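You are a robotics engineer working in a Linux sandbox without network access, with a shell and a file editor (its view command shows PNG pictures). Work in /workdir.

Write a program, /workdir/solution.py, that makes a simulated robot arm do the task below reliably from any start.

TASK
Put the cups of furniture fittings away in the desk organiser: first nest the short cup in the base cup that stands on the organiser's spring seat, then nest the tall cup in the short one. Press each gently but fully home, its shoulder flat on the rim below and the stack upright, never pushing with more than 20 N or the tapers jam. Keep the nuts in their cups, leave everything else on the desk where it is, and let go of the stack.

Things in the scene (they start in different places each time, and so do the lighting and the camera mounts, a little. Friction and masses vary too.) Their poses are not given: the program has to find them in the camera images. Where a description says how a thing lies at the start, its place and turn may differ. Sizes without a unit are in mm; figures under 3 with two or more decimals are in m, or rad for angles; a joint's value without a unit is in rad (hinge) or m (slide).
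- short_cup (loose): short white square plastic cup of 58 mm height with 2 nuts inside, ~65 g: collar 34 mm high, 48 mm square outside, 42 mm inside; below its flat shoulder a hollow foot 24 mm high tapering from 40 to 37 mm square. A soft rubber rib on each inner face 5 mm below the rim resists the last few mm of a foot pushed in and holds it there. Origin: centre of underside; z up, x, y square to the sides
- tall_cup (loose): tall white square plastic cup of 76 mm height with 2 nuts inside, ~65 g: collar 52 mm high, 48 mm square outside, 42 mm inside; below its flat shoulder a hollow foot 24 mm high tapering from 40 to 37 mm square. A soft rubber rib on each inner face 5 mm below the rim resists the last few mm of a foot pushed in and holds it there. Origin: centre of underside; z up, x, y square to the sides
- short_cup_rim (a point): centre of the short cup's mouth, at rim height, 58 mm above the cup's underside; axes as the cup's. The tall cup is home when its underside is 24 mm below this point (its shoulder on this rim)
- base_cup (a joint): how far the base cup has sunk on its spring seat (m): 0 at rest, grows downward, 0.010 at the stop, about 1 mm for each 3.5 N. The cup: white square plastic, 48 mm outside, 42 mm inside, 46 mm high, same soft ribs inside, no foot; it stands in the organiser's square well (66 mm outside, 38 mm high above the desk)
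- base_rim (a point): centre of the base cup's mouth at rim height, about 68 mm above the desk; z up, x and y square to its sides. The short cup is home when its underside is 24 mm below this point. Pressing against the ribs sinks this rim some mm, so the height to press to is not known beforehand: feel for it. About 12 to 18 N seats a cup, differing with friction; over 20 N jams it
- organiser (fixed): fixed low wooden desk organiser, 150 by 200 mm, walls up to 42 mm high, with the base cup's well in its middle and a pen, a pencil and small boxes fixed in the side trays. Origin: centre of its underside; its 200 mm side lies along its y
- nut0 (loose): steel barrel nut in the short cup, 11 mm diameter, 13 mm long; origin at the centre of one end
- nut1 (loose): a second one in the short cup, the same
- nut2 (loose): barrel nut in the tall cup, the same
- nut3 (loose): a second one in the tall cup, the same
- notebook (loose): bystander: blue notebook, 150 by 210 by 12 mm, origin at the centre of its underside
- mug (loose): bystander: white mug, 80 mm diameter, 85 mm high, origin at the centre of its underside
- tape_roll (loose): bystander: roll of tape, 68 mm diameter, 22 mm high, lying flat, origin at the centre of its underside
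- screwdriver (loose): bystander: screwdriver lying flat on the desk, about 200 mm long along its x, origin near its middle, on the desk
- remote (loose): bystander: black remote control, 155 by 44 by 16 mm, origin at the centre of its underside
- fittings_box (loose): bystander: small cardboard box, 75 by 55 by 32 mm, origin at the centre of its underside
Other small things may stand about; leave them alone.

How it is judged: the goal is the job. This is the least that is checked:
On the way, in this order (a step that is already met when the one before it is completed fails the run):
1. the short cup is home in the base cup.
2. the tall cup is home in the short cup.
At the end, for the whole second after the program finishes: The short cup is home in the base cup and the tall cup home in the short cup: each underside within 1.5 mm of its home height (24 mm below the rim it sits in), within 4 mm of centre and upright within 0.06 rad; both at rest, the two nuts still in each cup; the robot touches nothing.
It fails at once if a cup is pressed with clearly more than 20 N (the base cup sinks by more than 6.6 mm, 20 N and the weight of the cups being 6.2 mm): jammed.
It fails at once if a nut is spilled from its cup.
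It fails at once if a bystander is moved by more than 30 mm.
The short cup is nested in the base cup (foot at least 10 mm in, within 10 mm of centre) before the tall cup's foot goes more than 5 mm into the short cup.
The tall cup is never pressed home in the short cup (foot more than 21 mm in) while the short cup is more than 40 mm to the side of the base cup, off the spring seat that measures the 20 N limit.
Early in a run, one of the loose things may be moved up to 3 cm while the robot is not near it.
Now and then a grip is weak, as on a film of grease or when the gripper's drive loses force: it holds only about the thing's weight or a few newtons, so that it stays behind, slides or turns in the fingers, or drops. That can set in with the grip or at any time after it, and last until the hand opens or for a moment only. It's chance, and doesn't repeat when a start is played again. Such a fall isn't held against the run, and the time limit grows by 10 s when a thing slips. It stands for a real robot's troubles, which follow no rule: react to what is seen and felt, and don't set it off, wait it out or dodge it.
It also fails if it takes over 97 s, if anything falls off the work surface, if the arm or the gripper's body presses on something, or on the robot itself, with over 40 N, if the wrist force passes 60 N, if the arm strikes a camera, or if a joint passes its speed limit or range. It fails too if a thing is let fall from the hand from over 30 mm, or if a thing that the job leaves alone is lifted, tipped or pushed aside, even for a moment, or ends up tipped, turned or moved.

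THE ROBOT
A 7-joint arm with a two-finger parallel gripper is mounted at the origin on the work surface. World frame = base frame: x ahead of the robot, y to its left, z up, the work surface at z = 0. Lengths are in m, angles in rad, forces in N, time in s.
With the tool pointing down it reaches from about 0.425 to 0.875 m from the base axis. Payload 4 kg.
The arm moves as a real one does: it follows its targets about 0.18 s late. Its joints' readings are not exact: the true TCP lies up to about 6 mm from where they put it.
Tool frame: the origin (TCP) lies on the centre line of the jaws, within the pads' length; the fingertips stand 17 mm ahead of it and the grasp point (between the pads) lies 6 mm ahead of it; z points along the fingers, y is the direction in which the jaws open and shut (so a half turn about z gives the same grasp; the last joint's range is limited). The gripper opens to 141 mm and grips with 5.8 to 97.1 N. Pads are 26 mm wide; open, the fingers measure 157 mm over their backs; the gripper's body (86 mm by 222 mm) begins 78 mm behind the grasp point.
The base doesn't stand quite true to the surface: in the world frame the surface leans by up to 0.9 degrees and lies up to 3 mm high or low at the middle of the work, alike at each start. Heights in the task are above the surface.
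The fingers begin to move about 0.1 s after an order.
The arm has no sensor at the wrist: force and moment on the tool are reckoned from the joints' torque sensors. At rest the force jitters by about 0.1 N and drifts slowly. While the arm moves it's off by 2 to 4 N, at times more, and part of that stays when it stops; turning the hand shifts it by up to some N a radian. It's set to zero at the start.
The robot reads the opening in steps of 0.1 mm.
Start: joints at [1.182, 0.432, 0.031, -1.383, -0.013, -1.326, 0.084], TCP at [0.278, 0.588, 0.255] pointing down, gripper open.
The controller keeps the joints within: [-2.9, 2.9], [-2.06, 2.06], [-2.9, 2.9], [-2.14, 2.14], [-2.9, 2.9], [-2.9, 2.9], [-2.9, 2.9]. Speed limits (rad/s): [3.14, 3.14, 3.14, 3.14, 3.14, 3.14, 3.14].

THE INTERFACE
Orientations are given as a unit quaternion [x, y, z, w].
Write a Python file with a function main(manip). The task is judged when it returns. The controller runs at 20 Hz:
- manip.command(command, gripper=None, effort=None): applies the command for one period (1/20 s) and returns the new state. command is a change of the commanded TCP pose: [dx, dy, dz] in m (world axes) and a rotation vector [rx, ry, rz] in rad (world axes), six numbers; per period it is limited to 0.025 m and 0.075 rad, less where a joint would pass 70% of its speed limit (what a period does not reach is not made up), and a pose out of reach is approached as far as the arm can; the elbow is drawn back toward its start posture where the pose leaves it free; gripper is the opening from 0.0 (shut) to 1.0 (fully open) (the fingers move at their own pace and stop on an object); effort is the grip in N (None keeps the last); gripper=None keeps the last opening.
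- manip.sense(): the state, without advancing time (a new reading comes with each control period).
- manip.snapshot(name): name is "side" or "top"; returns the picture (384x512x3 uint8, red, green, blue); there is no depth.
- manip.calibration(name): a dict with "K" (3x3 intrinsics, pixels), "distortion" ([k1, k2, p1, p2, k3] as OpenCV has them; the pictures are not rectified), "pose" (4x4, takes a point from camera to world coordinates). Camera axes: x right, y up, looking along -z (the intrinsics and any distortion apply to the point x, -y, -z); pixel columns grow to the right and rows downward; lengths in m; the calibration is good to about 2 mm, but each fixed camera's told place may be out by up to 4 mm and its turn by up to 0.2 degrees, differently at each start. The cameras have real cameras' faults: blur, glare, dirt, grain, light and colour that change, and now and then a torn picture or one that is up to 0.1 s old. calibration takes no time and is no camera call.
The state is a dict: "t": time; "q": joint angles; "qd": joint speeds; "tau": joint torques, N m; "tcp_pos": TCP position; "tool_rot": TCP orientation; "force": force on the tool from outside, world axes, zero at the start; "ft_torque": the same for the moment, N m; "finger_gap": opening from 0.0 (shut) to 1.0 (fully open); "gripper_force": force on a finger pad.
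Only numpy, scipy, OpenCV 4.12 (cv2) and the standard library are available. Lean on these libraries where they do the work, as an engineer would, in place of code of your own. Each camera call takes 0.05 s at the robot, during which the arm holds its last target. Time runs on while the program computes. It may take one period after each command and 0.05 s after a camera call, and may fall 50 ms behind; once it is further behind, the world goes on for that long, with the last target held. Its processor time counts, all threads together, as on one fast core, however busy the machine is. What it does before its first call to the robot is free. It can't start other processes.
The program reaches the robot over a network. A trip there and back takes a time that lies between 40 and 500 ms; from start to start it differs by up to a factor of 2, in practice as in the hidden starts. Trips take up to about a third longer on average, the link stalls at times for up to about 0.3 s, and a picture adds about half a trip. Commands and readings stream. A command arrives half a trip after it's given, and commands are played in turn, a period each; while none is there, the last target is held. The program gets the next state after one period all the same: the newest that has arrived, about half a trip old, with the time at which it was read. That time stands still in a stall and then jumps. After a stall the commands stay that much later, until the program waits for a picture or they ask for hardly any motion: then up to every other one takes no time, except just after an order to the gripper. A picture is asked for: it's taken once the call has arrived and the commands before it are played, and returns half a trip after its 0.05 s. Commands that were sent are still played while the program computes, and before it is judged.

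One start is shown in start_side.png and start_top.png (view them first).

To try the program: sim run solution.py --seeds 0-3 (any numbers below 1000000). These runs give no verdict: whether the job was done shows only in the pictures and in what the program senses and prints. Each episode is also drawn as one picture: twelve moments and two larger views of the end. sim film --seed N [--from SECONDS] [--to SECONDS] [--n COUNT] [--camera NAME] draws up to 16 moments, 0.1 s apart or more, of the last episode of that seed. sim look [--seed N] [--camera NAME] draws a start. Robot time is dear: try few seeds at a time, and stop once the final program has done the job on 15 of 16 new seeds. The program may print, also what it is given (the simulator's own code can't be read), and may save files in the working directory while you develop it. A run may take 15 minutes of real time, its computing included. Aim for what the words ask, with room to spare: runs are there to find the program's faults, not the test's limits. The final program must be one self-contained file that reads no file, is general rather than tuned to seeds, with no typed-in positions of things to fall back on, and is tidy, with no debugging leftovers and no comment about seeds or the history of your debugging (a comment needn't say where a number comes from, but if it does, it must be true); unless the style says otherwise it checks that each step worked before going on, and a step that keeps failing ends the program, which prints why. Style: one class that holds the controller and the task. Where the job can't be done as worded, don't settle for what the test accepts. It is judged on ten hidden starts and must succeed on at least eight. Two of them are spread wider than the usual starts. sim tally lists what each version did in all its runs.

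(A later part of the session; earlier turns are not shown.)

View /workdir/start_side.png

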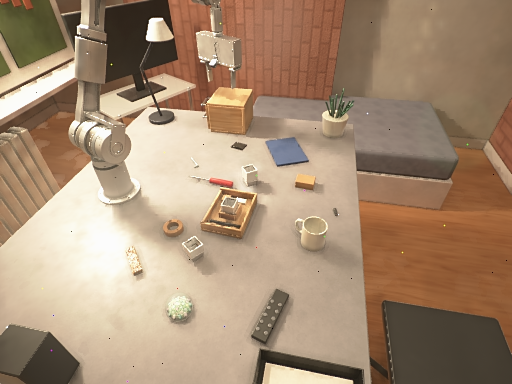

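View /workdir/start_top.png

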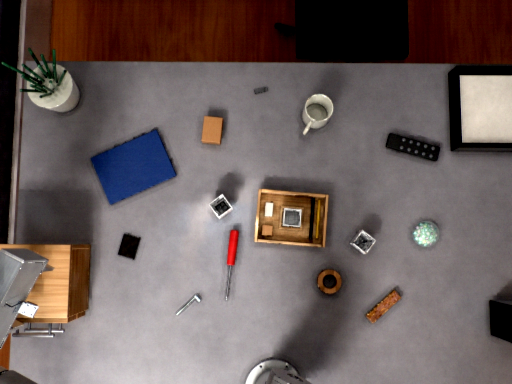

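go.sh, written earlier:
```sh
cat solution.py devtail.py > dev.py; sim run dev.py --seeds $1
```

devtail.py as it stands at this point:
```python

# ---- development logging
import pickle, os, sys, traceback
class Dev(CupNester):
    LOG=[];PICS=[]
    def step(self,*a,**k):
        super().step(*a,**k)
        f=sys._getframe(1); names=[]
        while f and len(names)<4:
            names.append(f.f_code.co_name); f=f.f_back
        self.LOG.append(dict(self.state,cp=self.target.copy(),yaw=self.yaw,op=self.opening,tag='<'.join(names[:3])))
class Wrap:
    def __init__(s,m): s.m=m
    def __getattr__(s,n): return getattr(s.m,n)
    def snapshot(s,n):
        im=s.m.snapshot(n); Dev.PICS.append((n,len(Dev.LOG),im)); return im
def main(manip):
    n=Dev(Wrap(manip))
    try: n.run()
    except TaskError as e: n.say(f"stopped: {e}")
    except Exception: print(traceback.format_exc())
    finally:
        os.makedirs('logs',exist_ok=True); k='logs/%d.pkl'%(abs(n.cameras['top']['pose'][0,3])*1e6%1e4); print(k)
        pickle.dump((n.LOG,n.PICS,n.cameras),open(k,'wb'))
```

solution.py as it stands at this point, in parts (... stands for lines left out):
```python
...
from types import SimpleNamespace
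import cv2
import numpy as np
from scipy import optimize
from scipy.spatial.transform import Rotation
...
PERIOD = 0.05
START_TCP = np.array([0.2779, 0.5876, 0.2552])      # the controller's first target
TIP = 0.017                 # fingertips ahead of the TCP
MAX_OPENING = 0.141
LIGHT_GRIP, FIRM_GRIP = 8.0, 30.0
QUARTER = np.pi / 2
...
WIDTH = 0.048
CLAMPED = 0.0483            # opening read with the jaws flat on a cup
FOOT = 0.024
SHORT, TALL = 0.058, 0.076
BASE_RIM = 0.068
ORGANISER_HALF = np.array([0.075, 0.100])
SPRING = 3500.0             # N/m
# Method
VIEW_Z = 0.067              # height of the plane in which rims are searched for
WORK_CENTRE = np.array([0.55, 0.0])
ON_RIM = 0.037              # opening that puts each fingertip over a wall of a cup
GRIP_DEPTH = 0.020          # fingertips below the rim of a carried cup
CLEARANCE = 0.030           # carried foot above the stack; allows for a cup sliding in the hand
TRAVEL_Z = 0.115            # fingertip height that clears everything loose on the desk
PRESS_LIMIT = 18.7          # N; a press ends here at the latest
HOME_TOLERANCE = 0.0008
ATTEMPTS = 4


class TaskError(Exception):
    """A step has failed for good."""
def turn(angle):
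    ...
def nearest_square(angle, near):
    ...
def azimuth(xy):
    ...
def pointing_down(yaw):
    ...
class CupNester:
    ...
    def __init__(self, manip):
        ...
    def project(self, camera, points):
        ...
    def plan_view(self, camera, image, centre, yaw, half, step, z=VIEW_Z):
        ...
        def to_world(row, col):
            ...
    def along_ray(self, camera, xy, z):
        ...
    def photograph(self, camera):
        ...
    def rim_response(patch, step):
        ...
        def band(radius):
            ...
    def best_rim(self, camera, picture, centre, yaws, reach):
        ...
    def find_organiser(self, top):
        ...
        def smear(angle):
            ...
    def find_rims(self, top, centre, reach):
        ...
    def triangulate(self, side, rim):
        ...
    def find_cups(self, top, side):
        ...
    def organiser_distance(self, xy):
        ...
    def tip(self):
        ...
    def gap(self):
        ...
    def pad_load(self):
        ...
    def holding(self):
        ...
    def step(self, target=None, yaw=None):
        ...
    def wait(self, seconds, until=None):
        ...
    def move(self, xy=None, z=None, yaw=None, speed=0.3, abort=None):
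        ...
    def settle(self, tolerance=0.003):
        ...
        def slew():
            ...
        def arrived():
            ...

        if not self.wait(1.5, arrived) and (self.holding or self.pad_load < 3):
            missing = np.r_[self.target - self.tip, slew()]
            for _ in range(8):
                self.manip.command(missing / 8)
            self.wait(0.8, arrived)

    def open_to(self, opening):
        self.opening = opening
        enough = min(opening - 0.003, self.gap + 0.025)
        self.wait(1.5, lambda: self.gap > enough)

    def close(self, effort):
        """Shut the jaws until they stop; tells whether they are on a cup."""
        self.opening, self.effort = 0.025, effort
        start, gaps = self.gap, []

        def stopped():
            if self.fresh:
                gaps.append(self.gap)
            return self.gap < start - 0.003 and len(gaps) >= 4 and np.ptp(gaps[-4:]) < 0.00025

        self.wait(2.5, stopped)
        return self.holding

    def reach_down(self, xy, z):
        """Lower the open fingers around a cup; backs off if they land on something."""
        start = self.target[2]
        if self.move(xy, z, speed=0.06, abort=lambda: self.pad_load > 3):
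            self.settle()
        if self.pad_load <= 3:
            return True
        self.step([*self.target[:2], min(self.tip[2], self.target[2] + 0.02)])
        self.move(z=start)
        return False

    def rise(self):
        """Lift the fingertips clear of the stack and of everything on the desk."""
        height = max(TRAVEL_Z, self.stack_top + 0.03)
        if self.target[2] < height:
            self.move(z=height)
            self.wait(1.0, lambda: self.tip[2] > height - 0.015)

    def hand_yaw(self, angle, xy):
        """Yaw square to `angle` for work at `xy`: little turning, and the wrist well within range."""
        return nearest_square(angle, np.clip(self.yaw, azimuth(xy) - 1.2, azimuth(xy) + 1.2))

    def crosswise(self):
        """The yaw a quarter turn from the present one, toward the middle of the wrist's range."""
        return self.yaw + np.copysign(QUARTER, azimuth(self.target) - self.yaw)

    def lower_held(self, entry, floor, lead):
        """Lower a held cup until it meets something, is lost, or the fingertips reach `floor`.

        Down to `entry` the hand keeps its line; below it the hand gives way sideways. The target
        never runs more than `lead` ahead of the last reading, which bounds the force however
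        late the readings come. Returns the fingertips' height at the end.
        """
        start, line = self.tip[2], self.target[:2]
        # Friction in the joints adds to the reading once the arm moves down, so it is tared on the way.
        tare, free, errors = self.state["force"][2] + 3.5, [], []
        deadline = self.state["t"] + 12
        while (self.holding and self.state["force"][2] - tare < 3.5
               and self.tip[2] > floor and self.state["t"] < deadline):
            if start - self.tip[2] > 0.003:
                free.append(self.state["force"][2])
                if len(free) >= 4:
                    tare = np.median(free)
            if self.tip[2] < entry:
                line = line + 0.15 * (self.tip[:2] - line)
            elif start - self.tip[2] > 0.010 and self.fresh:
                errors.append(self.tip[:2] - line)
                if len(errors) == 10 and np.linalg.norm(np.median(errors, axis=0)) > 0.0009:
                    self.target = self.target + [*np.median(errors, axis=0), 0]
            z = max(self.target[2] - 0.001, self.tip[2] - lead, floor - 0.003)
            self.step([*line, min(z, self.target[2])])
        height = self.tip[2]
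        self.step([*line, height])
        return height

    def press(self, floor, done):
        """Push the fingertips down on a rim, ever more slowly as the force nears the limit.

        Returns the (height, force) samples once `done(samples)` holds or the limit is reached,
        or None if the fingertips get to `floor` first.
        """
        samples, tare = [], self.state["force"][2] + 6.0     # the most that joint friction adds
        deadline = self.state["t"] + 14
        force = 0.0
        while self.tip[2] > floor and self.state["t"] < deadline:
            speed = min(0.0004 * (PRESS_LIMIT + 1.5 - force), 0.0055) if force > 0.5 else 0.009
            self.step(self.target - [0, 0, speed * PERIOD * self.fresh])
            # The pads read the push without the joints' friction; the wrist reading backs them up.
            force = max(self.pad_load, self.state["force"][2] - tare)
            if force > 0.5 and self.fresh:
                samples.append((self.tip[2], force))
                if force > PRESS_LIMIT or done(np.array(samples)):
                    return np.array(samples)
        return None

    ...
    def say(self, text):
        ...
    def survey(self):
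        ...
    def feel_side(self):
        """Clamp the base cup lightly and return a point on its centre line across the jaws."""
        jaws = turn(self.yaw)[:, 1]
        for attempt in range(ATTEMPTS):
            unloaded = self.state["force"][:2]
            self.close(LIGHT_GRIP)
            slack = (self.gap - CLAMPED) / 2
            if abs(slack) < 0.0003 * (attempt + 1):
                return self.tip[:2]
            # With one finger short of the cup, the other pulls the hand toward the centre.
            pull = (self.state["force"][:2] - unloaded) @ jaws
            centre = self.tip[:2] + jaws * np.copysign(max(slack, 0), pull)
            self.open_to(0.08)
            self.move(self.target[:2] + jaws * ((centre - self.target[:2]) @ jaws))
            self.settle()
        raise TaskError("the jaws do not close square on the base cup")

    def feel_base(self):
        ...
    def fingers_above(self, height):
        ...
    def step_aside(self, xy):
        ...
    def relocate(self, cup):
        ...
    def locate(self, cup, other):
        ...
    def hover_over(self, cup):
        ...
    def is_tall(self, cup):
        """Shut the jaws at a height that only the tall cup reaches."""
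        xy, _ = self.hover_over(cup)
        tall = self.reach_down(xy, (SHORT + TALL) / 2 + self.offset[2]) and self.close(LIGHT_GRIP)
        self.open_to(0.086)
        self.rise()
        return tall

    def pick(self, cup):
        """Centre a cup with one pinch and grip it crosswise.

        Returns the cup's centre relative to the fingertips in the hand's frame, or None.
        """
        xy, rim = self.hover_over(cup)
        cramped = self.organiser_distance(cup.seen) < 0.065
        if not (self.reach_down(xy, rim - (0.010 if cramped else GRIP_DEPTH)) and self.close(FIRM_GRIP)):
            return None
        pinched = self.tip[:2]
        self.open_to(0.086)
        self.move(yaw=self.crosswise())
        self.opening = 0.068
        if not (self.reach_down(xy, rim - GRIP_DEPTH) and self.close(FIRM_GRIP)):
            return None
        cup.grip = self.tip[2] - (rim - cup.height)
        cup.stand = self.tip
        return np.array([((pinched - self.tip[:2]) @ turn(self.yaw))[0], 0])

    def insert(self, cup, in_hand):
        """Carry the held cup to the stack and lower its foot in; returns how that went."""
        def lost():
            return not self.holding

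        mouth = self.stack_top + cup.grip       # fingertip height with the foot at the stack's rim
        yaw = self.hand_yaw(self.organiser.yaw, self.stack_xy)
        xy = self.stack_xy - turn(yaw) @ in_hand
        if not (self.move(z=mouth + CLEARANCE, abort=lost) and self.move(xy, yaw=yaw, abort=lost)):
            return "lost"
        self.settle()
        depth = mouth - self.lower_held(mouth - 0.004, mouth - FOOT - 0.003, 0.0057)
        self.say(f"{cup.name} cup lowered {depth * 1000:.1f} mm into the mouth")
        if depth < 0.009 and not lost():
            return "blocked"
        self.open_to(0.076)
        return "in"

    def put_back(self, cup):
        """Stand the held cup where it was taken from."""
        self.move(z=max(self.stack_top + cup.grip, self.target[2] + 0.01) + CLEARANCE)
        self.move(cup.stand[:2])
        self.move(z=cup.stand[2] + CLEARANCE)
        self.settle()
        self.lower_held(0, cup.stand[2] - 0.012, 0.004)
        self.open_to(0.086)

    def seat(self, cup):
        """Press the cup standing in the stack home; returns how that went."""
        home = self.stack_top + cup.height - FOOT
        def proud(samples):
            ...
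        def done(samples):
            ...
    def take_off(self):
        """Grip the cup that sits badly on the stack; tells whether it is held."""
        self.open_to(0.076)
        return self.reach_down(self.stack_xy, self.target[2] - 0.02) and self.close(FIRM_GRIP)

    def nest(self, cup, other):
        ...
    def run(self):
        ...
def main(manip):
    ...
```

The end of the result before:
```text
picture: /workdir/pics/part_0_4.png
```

```bash
cd /workdir; cat > show2.py <<'E'
import pickle,numpy as np,sys
from scipy.spatial.transform import Rotation as Ro
log,pics,cal=pickle.load(open('logs/%s.pkl'%sys.argv[1],'rb'))
np.set_printoptions(precision=2,suppress=True,linewidth=200,floatmode='fixed')
for s in [s for s in log if float(sys.argv[2])<=s['t']<=float(sys.argv[3])][::int(sys.argv[4])]:
    y=s['yaw']; R=Ro.from_euler('z',-y)
    print('%5.2f %-18s'%(s['t'],s['tag'][:18]),'y%.2f'%y,(s['tcp_pos']-[0,0,.017])*1e3,(Ro.from_quat(s['tool_rot'])*Ro.from_euler('xz',[np.pi,y]).inv()).as_rotvec()*57.3,R.apply(s['force']),R.apply(s['ft_torque']),'%.1f %.1f'%(s['finger_gap']*141,2*s['gripper_force']))
E
python3 show2.py 3064 18.0 18.7 1; python3 show2.py 3064 20.8 21.3 1;python3 show2.py 3064 24.9 25.6 1; python3 show2.py 3064 46.5 48.8 2; echo;  python3 show2.py 5355 24.3 24.9 1; python3 show2.py 5355 44.3 46.3 2; echo; python3 show2.py 0 17.3 18 1;  python3 show2.py 3064 9.1 10 1
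```

View /workdir/pics/part_0_4.png

```text
18.01 wait<close<pick    y-0.79 [ 509.51 -107.12   42.23] [ 0.05 -0.02  0.09] [-1.14  5.47  1.19] [ 0.75  0.23 -0.30] 78.2 0.0
18.06 wait<close<pick    y-0.79 [ 509.49 -107.01   42.13] [ 0.06 -0.02  0.06] [-1.19  5.33  1.48] [ 0.72  0.24 -0.30] 71.6 0.0
18.11 wait<close<pick    y-0.79 [ 509.46 -106.92   42.03] [ 0.07 -0.01  0.04] [-1.14  5.59  1.34] [ 0.75  0.21 -0.30] 64.8 0.0
18.16 wait<close<pick    y-0.79 [ 509.44 -106.98   41.97] [ 0.06 -0.00  0.05] [-1.06  5.47  1.11] [ 0.75  0.20 -0.29] 57.7 0.0
18.21 wait<close<pick    y-0.79 [ 509.30 -107.09   41.92] [0.05 0.02 0.06] [-1.05  4.92  1.75] [ 0.69  0.21 -0.29] 50.6 0.1
18.26 wait<close<pick    y-0.79 [ 509.27 -107.13   41.89] [0.04 0.03 0.05] [-1.13  5.44  2.58] [ 0.77  0.25 -0.30] 48.9 58.5
18.31 wait<close<pick    y-0.79 [ 509.29 -107.13   41.89] [0.04 0.05 0.05] [-1.21  5.57  2.83] [ 0.80  0.26 -0.30] 48.9 58.5
18.36 wait<close<pick    y-0.79 [ 509.29 -107.13   41.89] [0.03 0.06 0.06] [-1.19  5.63  3.32] [ 0.84  0.26 -0.29] 48.9 58.6
18.40 wait<close<pick    y-0.79 [ 509.30 -107.13   41.88] [0.03 0.06 0.06] [-1.30  5.59  3.95] [ 0.84  0.28 -0.30] 48.9 58.6
18.46 wait<open_to<pick  y-0.79 [ 509.30 -107.14   41.87] [0.03 0.08 0.06] [-1.42  5.64  4.74] [ 0.87  0.30 -0.30] 48.9 58.6
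18.51 wait<open_to<pick  y-0.79 [ 509.30 -107.14   41.85] [0.03 0.08 0.06] [-1.37  5.86  6.08] [ 0.91  0.31 -0.30] 48.9 58.6
18.56 wait<open_to<pick  y-0.79 [ 509.31 -107.15   41.84] [0.02 0.09 0.06] [-1.56  5.83  6.96] [ 0.93  0.33 -0.29] 48.9 58.6
18.61 wait<open_to<pick  y-0.79 [ 509.39 -107.31   41.49] [0.00 0.06 0.04] [-0.91  5.02  0.67] [ 0.71  0.16 -0.28] 51.2 0.0
18.66 wait<open_to<pick  y-0.79 [ 509.37 -107.46   41.22] [-0.01  0.02  0.04] [-1.13  5.09  0.67] [ 0.70  0.20 -0.28] 56.6 0.0
20.81 wait<close<pick    y0.79 [ 508.01 -107.34   41.71] [-0.03  0.12  0.17] [1.64 0.04 0.19] [-0.05 -0.22  0.06] 67.1 0.0
20.86 wait<close<pick    y0.79 [ 507.59 -107.35   41.72] [-0.02  0.13  0.19] [ 2.01 -0.13  0.25] [-0.08 -0.24  0.07] 60.7 0.0
20.90 wait<close<pick    y0.79 [ 507.47 -107.45   41.86] [-0.03  0.12  0.18] [1.52 0.02 0.06] [-0.05 -0.21  0.06] 55.0 0.1
20.96 wait<close<pick    y0.79 [ 507.78 -107.47   42.29] [-0.03  0.07  0.17] [ 1.52  0.87 -0.64] [ 0.10 -0.21  0.01] 48.0 60.0
21.01 wait<close<pick    y0.79 [ 508.10 -107.37   42.61] [-0.02  0.02  0.16] [ 1.40  1.07 -1.49] [ 0.14 -0.20  0.00] 48.0 60.0
21.06 wait<close<pick    y0.79 [ 508.54 -107.38   43.05] [-0.03 -0.04  0.15] [ 0.99  1.18 -1.24] [ 0.17 -0.13 -0.04] 48.0 60.0
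21.11 wait<close<pick    y0.79 [ 508.92 -107.40   43.26] [-0.04 -0.08  0.14] [ 0.83  1.38 -1.01] [ 0.22 -0.10 -0.05] 48.0 60.0
21.16 move<insert<nest   y0.79 [ 509.10 -107.39   43.19] [-0.03 -0.08  0.13] [ 0.52  1.71 -0.81] [ 0.23 -0.07 -0.06] 48.0 60.0
21.21 move<insert<nest   y0.79 [ 509.19 -107.36   43.04] [-0.03 -0.07  0.13] [ 0.44  1.58 -0.93] [ 0.21 -0.05 -0.06] 48.0 60.0
21.26 move<insert<nest   y0.79 [ 509.27 -107.34   42.92] [-0.02 -0.06  0.12] [ 0.46  1.71 -0.99] [ 0.21 -0.03 -0.06] 48.0 60.0
24.91 lower_held<insert< y1.19 [597.29 113.85 117.49] [ 0.00 -0.00  0.08] [ 0.71 -0.37  0.18] [-0.11 -0.04  0.04] 48.0 60.0
24.96 lower_held<insert< y1.19 [597.29 113.84 116.52] [ 0.00 -0.00  0.08] [ 0.63 -0.11  0.13] [-0.07 -0.03  0.03] 48.0 60.0
25.01 lower_held<insert< y1.19 [597.28 113.84 115.52] [ 0.00 -0.00  0.08] [0.64 0.03 0.53] [-0.06  0.00  0.02] 48.0 60.0
25.06 lower_held<insert< y1.19 [597.27 113.83 114.52] [-0.00 -0.00  0.08] [ 0.84 -0.19  0.68] [-0.11 -0.03  0.04] 48.0 60.0
25.10 lower_held<insert< y1.19 [597.28 113.85 113.71] [ 0.00 -0.00  0.08] [ 0.79 -0.39  0.34] [-0.13 -0.03  0.05] 48.0 60.0
25.16 lower_held<insert< y1.19 [597.28 113.84 112.57] [-0.00 -0.00  0.08] [ 1.06 -0.58  0.76] [-0.13 -0.09  0.07] 48.0 60.0
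25.21 lower_held<insert< y1.19 [597.29 113.81 111.83] [-0.00  0.00  0.08] [ 1.05 -0.25  2.91] [-0.03 -0.13  0.07] 48.0 60.0
25.26 lower_held<insert< y1.19 [597.29 113.80 111.25] [-0.01  0.01  0.09] [0.84 0.27 4.92] [ 0.03 -0.13  0.05] 48.0 60.0
25.31 lower_held<insert< y1.19 [597.30 113.78 110.68] [-0.02  0.01  0.11] [0.76 0.22 6.62] [ 0.07 -0.16  0.04] 48.0 60.0
25.36 move<put_back<nest y1.19 [597.29 113.77 110.08] [-0.02  0.01  0.13] [0.65 0.28 8.55] [ 0.07 -0.18  0.04] 48.0 60.0
25.41 move<put_back<nest y1.19 [597.29 113.77 109.76] [-0.02  0.01  0.14] [0.71 0.06 8.84] [ 0.08 -0.21  0.03] 48.0 60.0
25.46 move<put_back<nest y1.19 [597.27 113.76 109.95] [-0.02 -0.01  0.14] [ 0.75 -0.06  9.00] [ 0.04 -0.21  0.05] 48.0 60.0
25.51 move<put_back<nest y1.19 [597.25 113.76 109.84] [-0.01 -0.02  0.14] [ 0.55 -0.16  7.93] [ 0.01 -0.19  0.05] 48.0 60.0
25.56 move<put_back<nest y1.19 [597.23 113.76 110.39] [-0.01  0.01  0.10] [ 1.21 -1.15  5.70] [-0.23 -0.36  0.03] 48.0 60.0
46.52 lower_held<insert< y-0.39 [598.16 113.96 116.87] [-0.00  0.00  0.08] [-1.42  3.37 -0.06] [ 0.45  0.25 -0.21] 48.0 59.9
46.62 lower_held<insert< y-0.39 [598.16 113.95 115.50] [-0.00  0.00  0.08] [-1.20  3.51  0.24] [ 0.47  0.24 -0.22] 48.0 59.9
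46.72 lower_held<insert< y-0.39 [598.17 113.95 114.24] [-0.00  0.00  0.08] [-0.93  3.87  0.55] [ 0.48  0.19 -0.21] 48.0 59.9
46.83 lower_held<insert< y-0.39 [598.17 113.95 112.74] [-0.00  0.00  0.07] [-0.89  4.06  0.51] [ 0.53  0.20 -0.23] 48.0 59.9
46.92 lower_held<insert< y-0.39 [598.16 113.95 111.35] [-0.00  0.00  0.08] [-1.12  3.99  0.42] [ 0.53  0.24 -0.23] 48.0 59.9
47.02 lower_held<insert< y-0.39 [598.15 113.95 110.09] [-0.00  0.00  0.08] [-0.58  3.84  0.55] [ 0.50  0.16 -0.21] 48.0 59.9
47.12 lower_held<insert< y-0.39 [598.16 113.95 108.61] [-0.00  0.00  0.08] [-0.52  2.98  0.40] [ 0.39  0.14 -0.17] 48.0 59.9
47.23 lower_held<insert< y-0.39 [597.96 114.02 107.20] [-0.00  0.03  0.08] [-0.64  3.05  0.20] [ 0.39  0.15 -0.16] 48.0 59.9
47.33 lower_held<insert< y-0.39 [597.90 114.00 105.83] [-0.00  0.04  0.08] [-0.79  2.80  0.29] [ 0.36  0.20 -0.15] 48.0 59.9
47.42 lower_held<insert< y-0.39 [597.83 113.95 104.47] [-0.01  0.05  0.08] [-0.98  2.98  0.99] [ 0.38  0.25 -0.17] 48.0 59.9
47.52 lower_held<insert< y-0.39 [597.74 113.90 103.07] [-0.02  0.07  0.08] [-0.84  2.64  1.05] [ 0.32  0.25 -0.15] 48.0 59.9
47.62 lower_held<insert< y-0.39 [597.65 113.85 101.67] [-0.02  0.08  0.08] [-0.88  3.14  0.87] [ 0.39  0.24 -0.17] 48.0 59.9
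47.73 lower_held<insert< y-0.39 [597.57 113.83 100.30] [-0.02  0.09  0.08] [-1.06  3.01  0.55] [ 0.41  0.25 -0.18] 48.0 59.9
47.83 lower_held<insert< y-0.39 [597.49 113.82  98.93] [-0.02  0.09  0.08] [-0.89  3.40  0.26] [ 0.44  0.21 -0.17] 48.0 59.9
47.92 lower_held<insert< y-0.39 [597.46 113.89  97.59] [-0.02  0.08  0.08] [-1.04  3.90  0.71] [ 0.53  0.24 -0.19] 48.0 59.9
48.02 lower_held<insert< y-0.39 [597.45 113.97  96.16] [-0.01  0.07  0.08] [-0.86  3.81  1.01] [ 0.52  0.27 -0.18] 48.0 59.9
48.12 lower_held<insert< y-0.39 [597.43 114.02  94.78] [-0.00  0.06  0.08] [-1.33  3.70  0.79] [ 0.51  0.33 -0.18] 48.0 59.9
48.23 lower_held<insert< y-0.39 [597.44 114.04  93.50] [0.00 0.04 0.23] [-1.91  3.75  1.34] [ 0.52  0.44 -0.19] 48.0 60.0
48.33 lower_held<insert< y-0.39 [597.43 114.05  92.23] [0.00 0.03 0.39] [-2.28  4.01  2.43] [ 0.55  0.52 -0.19] 48.0 60.0
48.42 lower_held<insert< y-0.39 [597.46 114.07  91.07] [0.00 0.02 0.29] [-2.43  3.94  4.60] [ 0.53  0.61 -0.17] 48.0 60.0
48.52 wait<open_to<inser y-0.39 [597.49 114.08  89.92] [0.00 0.01 0.23] [-2.80  4.05  6.65] [ 0.53  0.74 -0.17] 48.0 60.0
48.62 wait<open_to<inser y-0.39 [597.51 114.07  88.84] [-0.00  0.00  0.21] [-3.22  3.65  8.63] [ 0.44  0.84 -0.16] 48.0 60.0
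48.73 wait<open_to<inser y-0.39 [597.53 114.07  88.57] [-0.01 -0.00  0.21] [-3.49  3.59  9.06] [ 0.42  0.94 -0.16] 48.0 60.0

24.33 lower_held<insert< y1.13 [580.01 -86.76 109.28] [-0.00 -0.00  0.07] [ 0.23  0.85 -0.15] [ 0.03 -0.05  0.04] 48.0 59.9
24.38 lower_held<insert< y1.13 [580.01 -86.74 108.29] [-0.00 -0.00  0.08] [ 0.34  0.74 -0.06] [ 0.02 -0.05  0.03] 48.0 59.9
24.43 lower_held<insert< y1.13 [580.00 -86.72 107.30] [-0.00 -0.00  0.08] [ 0.11  0.62 -0.19] [ 0.01 -0.04  0.02] 48.0 59.9
24.48 lower_held<insert< y1.13 [580.04 -86.72 106.37] [-0.00 -0.00  0.08] [-0.08  0.33  0.86] [ 0.04 -0.01 -0.01] 48.0 59.9
24.53 lower_held<insert< y1.13 [580.14 -86.65 105.64] [-0.00 -0.02  0.01] [0.22 0.47 2.47] [ 0.04 -0.04 -0.02] 48.0 60.0
24.58 lower_held<insert< y1.13 [580.31 -86.62 104.95] [-0.00 -0.04 -0.30] [0.34 0.76 4.12] [ 0.07 -0.04 -0.06] 48.0 60.0
24.63 lower_held<insert< y1.13 [580.52 -86.44 103.61] [ 0.02 -0.07  0.10] [ 0.58 -0.10 -0.41] [-0.05 -0.23  0.00] 48.0 59.9
24.68 move<put_back<nest y1.13 [580.43 -86.22 102.53] [ 0.03 -0.05  0.22] [0.84 0.23 1.07] [-0.03 -0.22  0.02] 48.0 60.0
24.73 move<put_back<nest y1.13 [580.44 -86.19 102.15] [ 0.03 -0.05  0.22] [0.65 0.05 1.05] [-0.04 -0.22  0.01] 48.0 60.0
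24.78 move<put_back<nest y1.13 [580.46 -86.19 102.30] [ 0.02 -0.05  0.22] [0.64 0.21 1.40] [-0.01 -0.25  0.00] 48.0 60.0
24.83 move<put_back<nest y1.13 [580.24 -86.19 102.29] [ 0.02 -0.01  0.23] [ 1.50 -1.87  0.51] [-0.52 -0.45  0.07] 48.0 60.0
24.88 move<put_back<nest y1.13 [579.38 -85.85 102.89] [0.06 0.16 0.22] [ 2.24 -1.65 -2.32] [-0.38 -0.63  0.05] 48.0 60.0
44.33 lower_held<insert< y-0.44 [579.95 -87.78 113.20] [-0.00  0.00  0.08] [ 0.30 -1.34 -0.16] [-0.12 -0.08 -0.05] 48.2 59.7
44.44 lower_held<insert< y-0.44 [579.94 -87.78 111.33] [-0.00  0.00  0.08] [-0.12 -1.90 -0.45] [-0.15 -0.05 -0.07] 48.2 59.7
44.54 lower_held<insert< y-0.44 [579.94 -87.78 109.65] [-0.00  0.00  0.08] [-0.38 -1.81 -0.48] [-0.13 -0.04 -0.07] 48.2 59.7
44.64 lower_held<insert< y-0.44 [579.95 -87.79 107.96] [-0.00  0.00  0.08] [-0.18 -1.57 -0.96] [-0.14 -0.03 -0.07] 48.2 59.7
44.74 lower_held<insert< y-0.44 [579.94 -87.80 106.22] [-0.00  0.00  0.08] [-0.01 -1.45 -0.92] [-0.12 -0.04 -0.06] 48.2 59.7
44.84 lower_held<insert< y-0.44 [579.95 -87.79 104.53] [-0.00  0.00  0.08] [-0.09 -1.39 -0.78] [-0.11 -0.03 -0.05] 48.2 59.7
44.94 lower_held<insert< y-0.44 [579.95 -87.79 102.81] [-0.00  0.00  0.08] [-0.14 -1.82 -0.71] [-0.15 -0.04 -0.08] 48.2 59.7
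45.04 lower_held<insert< y-0.44 [579.95 -87.79 101.14] [-0.00  0.00  0.08] [-0.52 -1.82 -0.72] [-0.14 -0.01 -0.08] 48.2 59.7
45.14 lower_held<insert< y-0.44 [579.95 -87.79  99.42] [-0.00 -0.00  0.08] [ 0.04 -1.95 -1.05] [-0.16 -0.02 -0.09] 48.2 59.7
45.24 lower_held<insert< y-0.44 [579.94 -87.81  97.70] [-0.00  0.00  0.08] [ 0.36 -2.01 -0.95] [-0.17 -0.05 -0.07] 48.2 59.7
45.34 lower_held<insert< y-0.44 [579.94 -87.87  96.02] [-0.01  0.00  0.08] [-0.34 -1.75 -1.08] [-0.16 -0.01 -0.05] 48.2 59.7
45.44 lower_held<insert< y-0.44 [579.92 -87.92  94.31] [-0.01  0.00  0.07] [ 0.09 -1.36 -1.29] [-0.16 -0.01 -0.04] 48.2 59.7
45.54 lower_held<insert< y-0.44 [579.86 -87.95  92.60] [-0.01  0.01  0.07] [ 0.00 -1.69 -0.76] [-0.19 -0.00 -0.05] 48.2 59.7
45.64 lower_held<insert< y-0.44 [579.75 -87.97  90.90] [-0.01  0.03  0.07] [-0.21 -1.79 -1.03] [-0.21  0.02 -0.05] 48.2 59.7
45.74 lower_held<insert< y-0.44 [579.64 -87.99  89.21] [-0.01  0.05  0.07] [-0.37 -1.50 -0.80] [-0.21  0.01 -0.03] 48.2 59.7
45.84 lower_held<insert< y-0.44 [579.57 -88.03  87.52] [-0.01  0.06  0.07] [ 0.09 -1.43 -0.27] [-0.21 -0.03 -0.03] 48.2 59.7
45.94 lower_held<insert< y-0.44 [579.57 -88.04  86.01] [-0.01  0.06  0.18] [ 0.18 -1.68  1.09] [-0.22 -0.04 -0.03] 48.2 59.7
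46.04 lower_held<insert< y-0.44 [579.58 -88.03  84.61] [-0.01  0.06  0.15] [ 0.20 -1.89  2.90] [-0.22 -0.02 -0.03] 48.2 59.7
46.14 wait<open_to<inser y-0.44 [579.61 -88.04  83.24] [-0.01  0.05  0.14] [-0.34 -2.56  5.15] [-0.27  0.12 -0.05] 48.2 59.7
46.24 wait<open_to<inser y-0.44 [579.63 -88.04  82.37] [-0.01  0.04  0.13] [-0.70 -2.40  6.30] [-0.26  0.22 -0.04] 48.2 59.7

17.33 wait<close<pick    y-1.10 [ 423.57 -202.47   40.89] [-0.00 -0.01  0.08] [ 8.91 -2.04  0.70] [-0.30 -1.58 -0.43] 70.6 0.0
17.38 wait<close<pick    y-1.10 [ 423.57 -202.47   40.87] [-0.00 -0.01  0.08] [ 9.09 -1.94  0.80] [-0.30 -1.59 -0.43] 63.6 0.0
17.43 wait<close<pick    y-1.10 [ 423.56 -202.46   40.85] [-0.00 -0.01  0.08] [ 9.07 -2.06  0.68] [-0.30 -1.60 -0.44] 56.5 0.0
17.48 wait<close<pick    y-1.10 [ 423.55 -202.46   40.85] [-0.00 -0.00  0.08] [ 9.04 -2.35  0.89] [-0.31 -1.60 -0.44] 49.5 6.6
17.53 wait<close<pick    y-1.10 [ 423.54 -202.47   40.84] [-0.00 -0.00  0.07] [ 9.08 -2.19  0.72] [-0.33 -1.60 -0.44] 49.4 11.2
17.58 wait<close<pick    y-1.10 [ 423.54 -202.47   40.85] [-0.00 -0.00  0.07] [ 9.02 -2.26  0.87] [-0.34 -1.60 -0.45] 49.4 11.2
17.63 wait<close<pick    y-1.10 [ 423.56 -202.46   40.85] [-0.00 -0.00  0.07] [ 9.03 -2.16  0.71] [-0.34 -1.60 -0.45] 49.4 11.2
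17.68 wait<open_to<pick  y-1.10 [ 423.55 -202.47   40.85] [-0.00 -0.00  0.07] [ 8.95 -2.29  0.80] [-0.35 -1.59 -0.44] 49.4 11.2
17.73 wait<open_to<pick  y-1.10 [ 423.55 -202.47   40.85] [-0.00 -0.01  0.07] [ 9.00 -2.17  0.67] [-0.33 -1.59 -0.44] 49.4 11.2
17.78 wait<open_to<pick  y-1.10 [ 423.55 -202.47   40.85] [-0.00 -0.01  0.07] [ 9.06 -2.20  0.78] [-0.33 -1.58 -0.44] 49.4 11.2
17.83 wait<open_to<pick  y-1.10 [ 423.55 -202.47   40.85] [-0.00 -0.01  0.07] [ 8.91 -2.26  0.71] [-0.33 -1.58 -0.44] 49.4 11.2
17.88 wait<open_to<pick  y-1.10 [ 423.55 -202.48   40.84] [-0.00 -0.01  0.08] [ 9.02 -2.24  0.48] [-0.34 -1.60 -0.43] 52.5 0.0
17.93 wait<open_to<pick  y-1.10 [ 423.55 -202.48   40.85] [-0.00 -0.01  0.08] [ 9.08 -2.05  0.63] [-0.33 -1.61 -0.43] 58.3 0.0
17.98 wait<open_to<pick  y-1.10 [ 423.55 -202.47   40.84] [-0.00 -0.00  0.08] [ 9.05 -2.16  0.46] [-0.33 -1.60 -0.44] 64.8 0.0
 9.10 wait<close<feel_si y-0.39 [595.02 107.17  56.98] [-0.02  0.03  0.05] [-0.15  3.43 -0.41] [ 0.49 -0.01 -0.16] 78.7 0.0
 9.15 wait<close<feel_si y-0.39 [594.90 107.10  57.06] [-0.02  0.02  0.06] [-0.18  3.69 -0.47] [ 0.52  0.00 -0.18] 71.8 0.0
 9.20 wait<close<feel_si y-0.39 [594.80 107.06  57.13] [-0.01  0.02  0.06] [-0.20  3.41 -0.29] [ 0.57 -0.00 -0.18] 64.7 0.8
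 9.25 wait<close<feel_si y-0.39 [596.14 110.00  57.09] [ 0.23 -0.20  0.40] [ 3.25 10.59 -4.39] [ 2.00 -0.73 -0.13] 57.6 6.9
 9.30 wait<close<feel_si y-0.39 [597.37 113.06  57.08] [ 0.46 -0.39  0.42] [ 3.90 14.70 -7.80] [ 2.99 -0.84 -0.07] 50.5 12.5
 9.35 wait<close<feel_si y-0.39 [597.85 114.10  57.08] [ 0.47 -0.46  0.62] [ 4.02 12.17 -7.45] [ 2.47 -0.98 -0.08] 48.3 15.9
 9.40 wait<close<feel_si y-0.39 [597.84 114.09  57.08] [ 0.47 -0.45  0.63] [ 4.11 12.01 -7.34] [ 2.52 -0.93 -0.09] 48.3 15.9
 9.45 wait<close<feel_si y-0.39 [597.87 114.09  57.10] [ 0.46 -0.45  0.63] [ 3.99 12.13 -7.17] [ 2.57 -0.90 -0.09] 48.3 15.9
 9.50 wait<close<feel_si y-0.39 [597.86 114.08  57.10] [ 0.46 -0.45  0.63] [ 4.00 12.03 -7.16] [ 2.55 -0.91 -0.10] 48.3 15.9
 9.55 wait<open_to<feel_ y-0.39 [597.86 114.09  57.11] [ 0.46 -0.45  0.63] [ 4.07 12.08 -7.14] [ 2.54 -0.90 -0.10] 48.3 15.9
 9.60 wait<open_to<feel_ y-0.39 [597.87 114.07  57.11] [ 0.46 -0.46  0.63] [ 3.95 12.05 -7.24] [ 2.54 -0.91 -0.09] 48.3 15.9
 9.65 wait<open_to<feel_ y-0.39 [597.87 114.08  57.13] [ 0.46 -0.46  0.63] [ 3.96 12.02 -7.11] [ 2.54 -0.92 -0.09] 48.3 15.9
 9.70 wait<open_to<feel_ y-0.39 [597.87 114.08  57.12] [ 0.46 -0.46  0.63] [ 3.94 12.07 -7.08] [ 2.54 -0.91 -0.09] 48.3 15.9
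 9.75 wait<open_to<feel_ y-0.39 [597.87 114.08  57.13] [ 0.46 -0.46  0.63] [ 3.96 12.11 -7.08] [ 2.53 -0.91 -0.10] 48.3 15.9
 9.80 wait<open_to<feel_ y-0.39 [597.87 114.07  57.14] [ 0.46 -0.46  0.63] [ 3.93 12.04 -7.12] [ 2.53 -0.91 -0.09] 48.3 15.9
 9.85 wait<open_to<feel_ y-0.39 [597.87 114.07  57.15] [ 0.46 -0.46  0.63] [ 4.00 11.92 -7.19] [ 2.54 -0.92 -0.09] 48.3 15.9
 9.90 wait<open_to<feel_ y-0.39 [597.42 113.16  57.14] [ 0.36 -0.40  0.39] [ 1.70  8.89 -4.01] [ 1.66 -0.43 -0.15] 50.6 5.7
 9.95 wait<open_to<feel_ y-0.39 [596.52 110.80  57.15] [ 0.19 -0.28  0.42] [ 0.13  5.90 -1.48] [ 0.95 -0.03 -0.21] 56.1 1.3
10.00 wait<open_to<feel_ y-0.39 [595.51 108.18  57.22] [ 0.02 -0.14  0.45] [-0.06  4.55 -0.86] [ 0.73 -0.04 -0.24] 62.6 0.0
```

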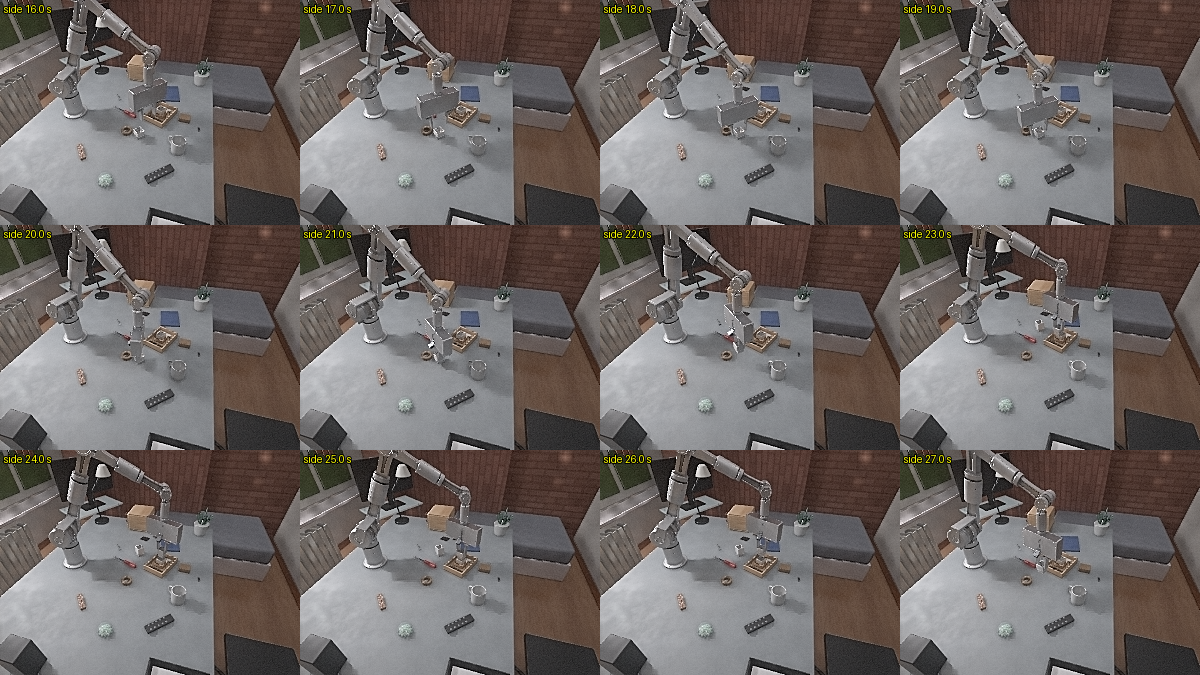

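```bash
cd /workdir; cat > e.py <<'E'
exec(open('ed.py').read())
fn('open_to','''
    def open_to(self, opening):
        """Open the jaws well clear; returns where the hand was when it let go."""
        self.opening = opening
        start, released = self.gap, self.tip
        for _ in range(30):
            if self.wait(PERIOD, lambda: self.gap > min(opening - 0.003, start + 0.025)):
                break
            if self.gap < start + 0.001:
                released = self.tip
        return released
''')
fn('close','''
    def close(self, effort):
        """Shut the jaws until they stop; returns where the hand was when they met a cup, or None."""
        self.opening, self.effort = 0.025, effort
        start, gaps, places = self.gap, [], []

        def stopped():
            if self.fresh:
                gaps.append(self.gap)
                places.append(self.tip)
            return self.gap < start - 0.003 and len(gaps) >= 4 and np.ptp(gaps[-4:]) < 0.00025

        self.wait(2.5, stopped)
        return places[np.argmax(np.array(gaps) < self.gap + 0.003)] if self.holding else None
''')
fn('lower_held','''
    def lower_held(self, entry, floor, lead):
        """Lower a held cup until it rests on something, is lost, or the fingertips reach `floor`.

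        Down to `entry` the hand keeps its line; below it the hand gives way sideways. The target
        never runs more than `lead` ahead of the last reading, which bounds the force however
        late the readings come. Returns the fingertips' height at the contact and the side of the
        foot that touched, as x and y from -1 to 1 in the hand's frame.
        """
        def wrench():
            return np.r_[self.state["force"], self.state["ft_torque"]]

        start, line = self.tip[2], self.target[:2]
        # Friction in the joints adds to the reading once the arm moves down, so it is tared on the way.
        tare, free, loaded, errors = wrench()[2] + 3.0, [wrench()], [], []
        height = start
        deadline = self.state["t"] + 12
        while self.holding and len(loaded) < 4 and self.tip[2] > floor and self.state["t"] < deadline:
            if self.tip[2] < entry:
                line = line + 0.15 * (self.tip[:2] - line)
            elif start - self.tip[2] > 0.010 and self.fresh:
                errors.append(self.tip[:2] - line)
                if len(errors) == 10 and np.linalg.norm(np.median(errors, axis=0)) > 0.0009:
                    self.target = self.target + [*np.median(errors, axis=0), 0]
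            z = max(self.target[2] - 0.001, self.tip[2] - lead, floor - 0.003)
            self.step([*line, self.target[2] if loaded else min(z, self.target[2])])
            if not self.fresh:
                continue
            if wrench()[2] - tare > 3.5:
                loaded.append(wrench())
                continue
            loaded, height = [], self.tip[2]
            free.append(wrench())
            if start - height > 0.004 and len(free) > 10:
                tare = np.median(np.array(free)[len(free) // 2:, 2])
        self.step([*line, height])
        if not loaded:
            return height, np.zeros(2)
        fx, fy, fz, mx, my, _ = loaded[-1] - np.median(free[-10:], axis=0)
        point = np.array([-my - WRIST_LEVER * fx, mx - WRIST_LEVER * fy]) / max(fz, 3.0)
        self.dbg = np.r_[np.array([fx,fy])@turn(self.yaw), fz, np.array([-my,mx])@turn(self.yaw)]
        return height, np.clip(point @ turn(self.yaw) / 0.0185, -1, 1)
''')
rep("QUARTER = ","WRIST_LEVER = 0.23           # turns a sideways force into the moment that is read with it\nQUARTER = ")
rep("            if abs(slack) < 0.0003 * (attempt + 1):","            pulled = abs((self.tip[:2] - self.target[:2]) @ jaws)\n            if abs(slack) < 0.0003 * (attempt + 1) and pulled < 0.0025 * (attempt + 1):")
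rep("            self.open_to(0.08)\n            self.move(self.target[:2] + jaws * ((centre - self.target[:2]) @ jaws))\n            self.settle()","            self.opening = 0.066\n            self.move(self.target[:2] + jaws * ((centre - self.target[:2]) @ jaws))\n            self.open_to(0.066)\n            self.settle(0.002)")
open('solution.py','w').write(s)
E
python3 e.py; cat solution.py devtail.py > dev.py; cat >> dev.py <<'E'
def run(self):
    np.set_printoptions(precision=2,suppress=True)
    short,tall=self.survey(); self.feel_base(); cup=short; self.locate(cup,tall)
    xy,rim=self.hover_over(cup); self.reach_down(xy,rim-.02); j=turn(self.yaw)[:,1]
    for d in (0,.004,0,-.004,0):
        self.move(xy+j*d,rim-.02); self.wait(.5); p=self.close(30); g=self.gap
        h,c=self.lower_held(0,rim-.03,.003); self.say(f"pinch d={d} at {(p[:2]-xy)@j*1e3:.1f} gap {g*1e3:.1f} side {c} {self.dbg}"); pin=self.open_to(.07)
    self.open_to(.086); self.move(z=rim-.02,yaw=self.crosswise()); self.settle(); p=self.close(30)
    ih=np.array([((pin-p)[:2]@turn(self.yaw))[0],0]); self.say(f"{ih*1e3} gap {self.gap*1e3:.1f}")
    mouth=self.stack_top+p[2]-(rim-cup.height); yaw=self.hand_yaw(self.organiser.yaw,self.stack_xy); xy=self.stack_xy-turn(yaw)@ih
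    self.move(z=mouth+.03); self.move(xy,yaw=yaw)
    for d in [(4,0),(-4,0),(0,4),(0,-4),(2.2,0),(-2.2,0),(0,2.2),(0,-2.2)]:
        self.move(z=mouth+.016); self.move(xy+turn(yaw)@d*1e-3); self.settle(); self.dbg=None
        h,c=self.lower_held(mouth-.004,mouth-.009,.0057); self.say(f"{d} at {(self.tip[:2]-xy)@turn(yaw)*1e3} depth {(mouth-h)*1e3:.1f} side {c} {self.dbg}")
Dev.run=run; Dev.dbg=None
E
sim run dev.py --seeds 4
```

```text
seed 4: ran (57.77 s, 0.45 s of it while the program computed)
  peaks (forces smoothed over 0.04 s; joint_speed as a share of its limit): {'wrist_N': 18.62, 'joint_speed': 0.41}
  printed:
     15.7 s  base cup felt [7.3 5.8 3.8] mm from where it was seen, seat 3.30 N/mm
     21.6 s  pinch d=0 at -0.3 gap 48.9 side [ 0.03 -0.41] [-3.11 -0.66 14.29 -0.71 -0.26]
     23.9 s  pinch d=0.004 at 4.2 gap 48.0 side [-0.06 -1.  ] [-1.74 -0.67  6.4  -0.41 -0.28]
     26.1 s  pinch d=0 at 0.2 gap 48.0 side [-0.04 -0.31] [-0.58  0.46  8.06 -0.14  0.06]
     28.2 s  pinch d=-0.004 at -3.9 gap 48.0 side [-0.21  0.14] [-1.18 -0.51  8.85 -0.31 -0.09]
     30.3 s  pinch d=0 at -0.2 gap 48.0 side [0.07 0.17] [-2.   -0.59 13.78 -0.44 -0.09]
     33.5 s  [0.37 0.  ] gap 48.0
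     37.6 s  (4, 0) at [ 4.53 -0.82] depth -1.9 side [1.   0.04] [ 0.5   0.69 10.15  0.31  0.17]
     40.6 s  (-4, 0) at [-3.92 -0.03] depth -1.7 side [-0.5 -0.3] [-0.23  0.26  7.14 -0.12  0.02]
     43.7 s  (0, 4) at [0.02 3.99] depth -1.1 side [-0.25  0.85] [0.71 1.14 9.   0.12 0.4 ]
     46.0 s  (0, -4) at [-0.39 -4.4 ] depth -1.8 side [ 0.06 -0.75] [-0.08  0.91  8.86 -0.01  0.09]
     48.3 s  (2.2, 0) at [ 2.14 -0.07] depth -1.7 side [0.83 0.02] [0.45 0.77 8.41 0.23 0.18]
     50.9 s  (-2.2, 0) at [-1.63 -0.15] depth 9.5 side [0. 0.] None
     53.6 s  (0, 2.2) at [-1.36  0.78] depth 9.6 side [0. 0.] None
     56.4 s  (0, -2.2) at [-0.49 -0.65] depth 9.8 side [0. 0.] None
    logs/3064.pkl
seed 4 drawn, picture: /workdir/pics/film_19_4.png
1 run
```

```bash
cd /workdir; cat > curve.py <<'E'
import pickle,numpy as np,sys,itertools
np.set_printoptions(precision=2,suppress=True,linewidth=200,floatmode='fixed')
Fs=np.array([2,4,6,8,10,12,13,14,15,16,17,17.5,18,18.5]); print(Fs)
for k in sys.argv[1:]:
    log,_,_=pickle.load(open('logs/%s.pkl'%k,'rb')); ref=None
    for tag,g in itertools.groupby(log,lambda s:s['tag']):
        if not tag.startswith('press'): continue
        a=np.array([(s['tcp_pos'][2]*1e3,2*s['gripper_force']) for s in g]); a=a[a[:,1]>.5]
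        if len(a)==0: continue
        if ref is None: sl,ref=np.polyfit(a[:,1],a[:,0],1); continue
        p=a[:,0]-sl*a[:,1]-ref; p-=34 if p[-1]<60 else 86
        print(k,np.interp(Fs,np.maximum.accumulate(a[:,1]),p))
E
python3 curve.py 0 2445 2101 5355
```

```text
[ 2.00  4.00  6.00  8.00 10.00 12.00 13.00 14.00 15.00 16.00 17.00 17.50 18.00 18.50]
0 [3.81 3.15 2.60 2.20 1.73 1.29 1.07 0.85 0.70 0.47 0.30 0.21 0.12 0.08]
0 [3.23 2.95 2.41 2.30 1.99 1.60 1.32 1.08 0.80 0.70 0.46 0.19 0.07 0.07]
2445 [2.47 2.40 2.27 2.11 1.75 1.25 1.07 0.94 0.62 0.52 0.27 0.25 0.24 0.18]
2445 [ 3.02  2.76  2.33  2.18  1.89  1.46  1.25  0.97  0.84  0.36  0.35  0.05  0.04 -0.13]
2101 [2.36 2.30 2.24 2.13 1.98 1.65 1.43 1.28 1.01 0.88 0.69 0.56 0.56 0.45]
2101 [3.09 2.88 2.62 2.49 2.23 1.86 1.63 1.44 1.21 0.93 0.59 0.57 0.54 0.55]
5355 [2.72 2.49 2.08 2.00 1.82 1.50 1.26 1.07 0.95 0.69 0.52 0.39 0.33 0.24]
5355 [3.26 2.99 2.43 2.31 2.15 1.73 1.49 1.29 1.09 0.91 0.71 0.60 0.43 0.30]
```

```bash
cd /workdir; cat > e.py <<'E'
exec(open('ed.py').read())
rep("        self.dbg = np.r_[np.array([fx,fy])@turn(self.yaw), fz, np.array([-my,mx])@turn(self.yaw)]\n","")
rep("PRESS_LIMIT = 18.7 ","PRESS_LIMIT = 18.9 ")
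rep("PRESS_LIMIT + 1.5 - force","PRESS_LIMIT + 1.4 - force")
rep('''tall = self.reach_down(xy, (SHORT + TALL) / 2 + self.offset[2]) and self.close(LIGHT_GRIP)
''','''tall = self.grip(xy, (SHORT + TALL) / 2 + self.offset[2], LIGHT_GRIP) is not None
''')
rep('''    def rise(self):''','''    def grip(self, xy, z, effort=FIRM_GRIP):
        """Reach down and shut the jaws; returns where the hand met the cup, or None."""
        return self.close(effort) if self.reach_down(xy, z) else None

    def rise(self):''')
fn('pick','''
    def pick(self, cup):
        """Centre a cup with one pinch and grip it crosswise.

        Returns the cup's centre relative to the fingertips in the hand's frame, or None.
        """
        xy, rim = self.hover_over(cup)
        # Beside the organiser the fingers must turn above its walls.
        cramped = self.organiser_distance(cup.seen) < 0.065
        if self.grip(xy, rim - (0.010 if cramped else GRIP_DEPTH)) is None:
            return None
        centred = self.open_to(0.086)
        self.move(yaw=self.crosswise())
        self.opening = 0.068
        cup.stand = self.grip(xy, rim - GRIP_DEPTH)
        if cup.stand is None:
            return None
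        cup.grip_height = cup.stand[2] - (rim - cup.height)
        return (centred - cup.stand)[:2] @ turn(self.yaw) * [1, 0]
''')
fn('insert','''
    def insert(self, cup, in_hand):
        """Carry the held cup to the stack and lower its foot in; returns how that went."""
        def lost():
            return not self.holding

        mouth = self.stack_top + cup.grip_height    # fingertip height with the foot at the stack's rim
        yaw = self.hand_yaw(self.organiser.yaw, self.stack_xy)
        xy = self.stack_xy - turn(yaw) @ in_hand
        if not (self.move(z=mouth + CLEARANCE, abort=lost) and self.move(xy, yaw=yaw, abort=lost)):
            return "lost"
        for _ in range(3):
            self.settle()
            height, side = self.lower_held(mouth - 0.004, mouth - FOOT - 0.003, 0.0057)
            self.say(f"{cup.name} cup lowered {(mouth - height) * 1000:.1f} mm into the mouth")
            if height < mouth - 0.009 or lost():
                self.open_to(0.076)
                return "in"
            # The foot has landed on the rim: shift away from the side that touched.
            side = side / max(abs(side).max(), 0.01)
            xy = xy - 0.002 * turn(yaw) @ (side * (abs(side) > 0.45))
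            self.move(z=height + 0.014)
            self.move(xy)
        return "blocked"
''')
s=s.replace("cup.grip,","cup.grip_height,")
rep('''        self.move(z=cup.stand[2] + CLEARANCE)
        self.settle()
        self.lower_held(0, cup.stand[2] - 0.012, 0.004)''','''        self.move(z=cup.stand[2] + 0.025)
        self.settle()
        self.lower_held(0, cup.stand[2] - 0.012, 0.0035)''')
rep("return self.reach_down(self.stack_xy, self.target[2] - 0.02) and self.close(FIRM_GRIP)","return self.grip(self.stack_xy, self.target[2] - 0.02) is not None")
open('solution.py','w').write(s)
s=open('devtail.py').read()
rep("    try: n.run()\n","""    try:
        n.run()
        n.fingers_above(n.stack_top+.011); a=n.press(n.stack_top-.005,lambda s:s[-1,1]>4); n.say('CHECK unloaded %+.2f mm'%((a[1:,0]+a[1:,1]/n.stiffness).mean()*1e3-86-68-n.offset[2]*1e3)); n.rise()
""")
open('devtail.py','w').write(s)
E
python3 e.py; time sh go.sh 8-11
```

```text
seed 8: ran (62.5 s, 0.51 s of it while the program computed)
  peaks (forces smoothed over 0.04 s; joint_speed as a share of its limit): {'wrist_N': 18.38, 'joint_speed': 0.41}
  printed:
      0.0 s  rims seen 54 and 65 mm high
     15.6 s  base cup felt [3.1 5.6 2.5] mm from where it was seen, seat 3.24 N/mm
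     30.3 s  short cup lowered 22.0 mm into the mouth
     36.5 s  short cup pressed with 18.4 N, +0.13 mm from home
     51.5 s  tall cup lowered 18.7 mm into the mouth
     57.6 s  tall cup pressed with 18.0 N, -0.04 mm from home
     58.2 s  both cups are home
     60.6 s  CHECK unloaded +0.22 mm
    logs/3441.pkl
seed 9: ran (31.33 s, 1.85 s of it while the program computed)
  peaks (forces smoothed over 0.04 s; joint_speed as a share of its limit): {'wrist_N': 12.61, 'joint_speed': 0.4}
  printed:
      0.0 s  rims seen 60 and 67 mm high
     13.6 s  base cup felt [-1.4  0.3  0.7] mm from where it was seen, seat 3.31 N/mm
     21.5 s  short cup: not seen
     23.8 s  short cup: not seen
     26.1 s  short cup: not seen
     28.4 s  short cup: not seen
     29.9 s  stopped: the short cup is not home after 4 attempts
    logs/483.pkl
seed 10: ran (59.37 s, 0.42 s of it while the program computed)
  peaks (forces smoothed over 0.04 s; joint_speed as a share of its limit): {'wrist_N': 17.33, 'joint_speed': 0.42}
  printed:
      0.0 s  rims seen 62 and 86 mm high
     15.4 s  base cup felt [5.7 4.1 4. ] mm from where it was seen, seat 3.19 N/mm
     29.0 s  short cup lowered 18.4 mm into the mouth
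     35.3 s  short cup pressed with 17.4 N, -0.03 mm from home
     48.6 s  tall cup lowered 20.4 mm into the mouth
     54.5 s  tall cup pressed with 16.5 N, -0.06 mm from home
     55.0 s  both cups are home
     57.5 s  CHECK unloaded -0.10 mm
    logs/7998.pkl
seed 11: ran (100.48 s, 1.04 s of it while the program computed)
  peaks (forces smoothed over 0.04 s; joint_speed as a share of its limit): {'wrist_N': 18.0, 'joint_speed': 0.41}
  printed:
      0.0 s  rims seen 64 and 67 mm high
     15.1 s  base cup felt [8.4 3.3 3.3] mm from where it was seen, seat 3.28 N/mm
     36.3 s  short cup lowered 19.7 mm into the mouth
     42.4 s  short cup pressed with 18.0 N, +0.06 mm from home
     55.9 s  tall cup lowered -1.2 mm into the mouth
     58.3 s  tall cup lowered -1.0 mm into the mouth
     60.6 s  tall cup lowered -1.5 mm into the mouth
     61.1 s  tall cup: blocked
     85.5 s  tall cup lowered 0.5 mm into the mouth
     88.9 s  tall cup lowered 19.7 mm into the mouth
     95.4 s  tall cup pressed with 17.8 N, -0.44 mm from home
     96.0 s  both cups are home
     98.5 s  CHECK unloaded -0.04 mm
    logs/9396.pkl
seed 8 drawn, picture: /workdir/pics/film_23_8.png
seed 9 drawn, picture: /workdir/pics/film_23_9.png
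seed 10 drawn, picture: /workdir/pics/film_23_10.png
seed 11 drawn, picture: /workdir/pics/film_23_11.png
4 run

real	5m10.540s
user	0m0.051s
sys	0m0.022s
```

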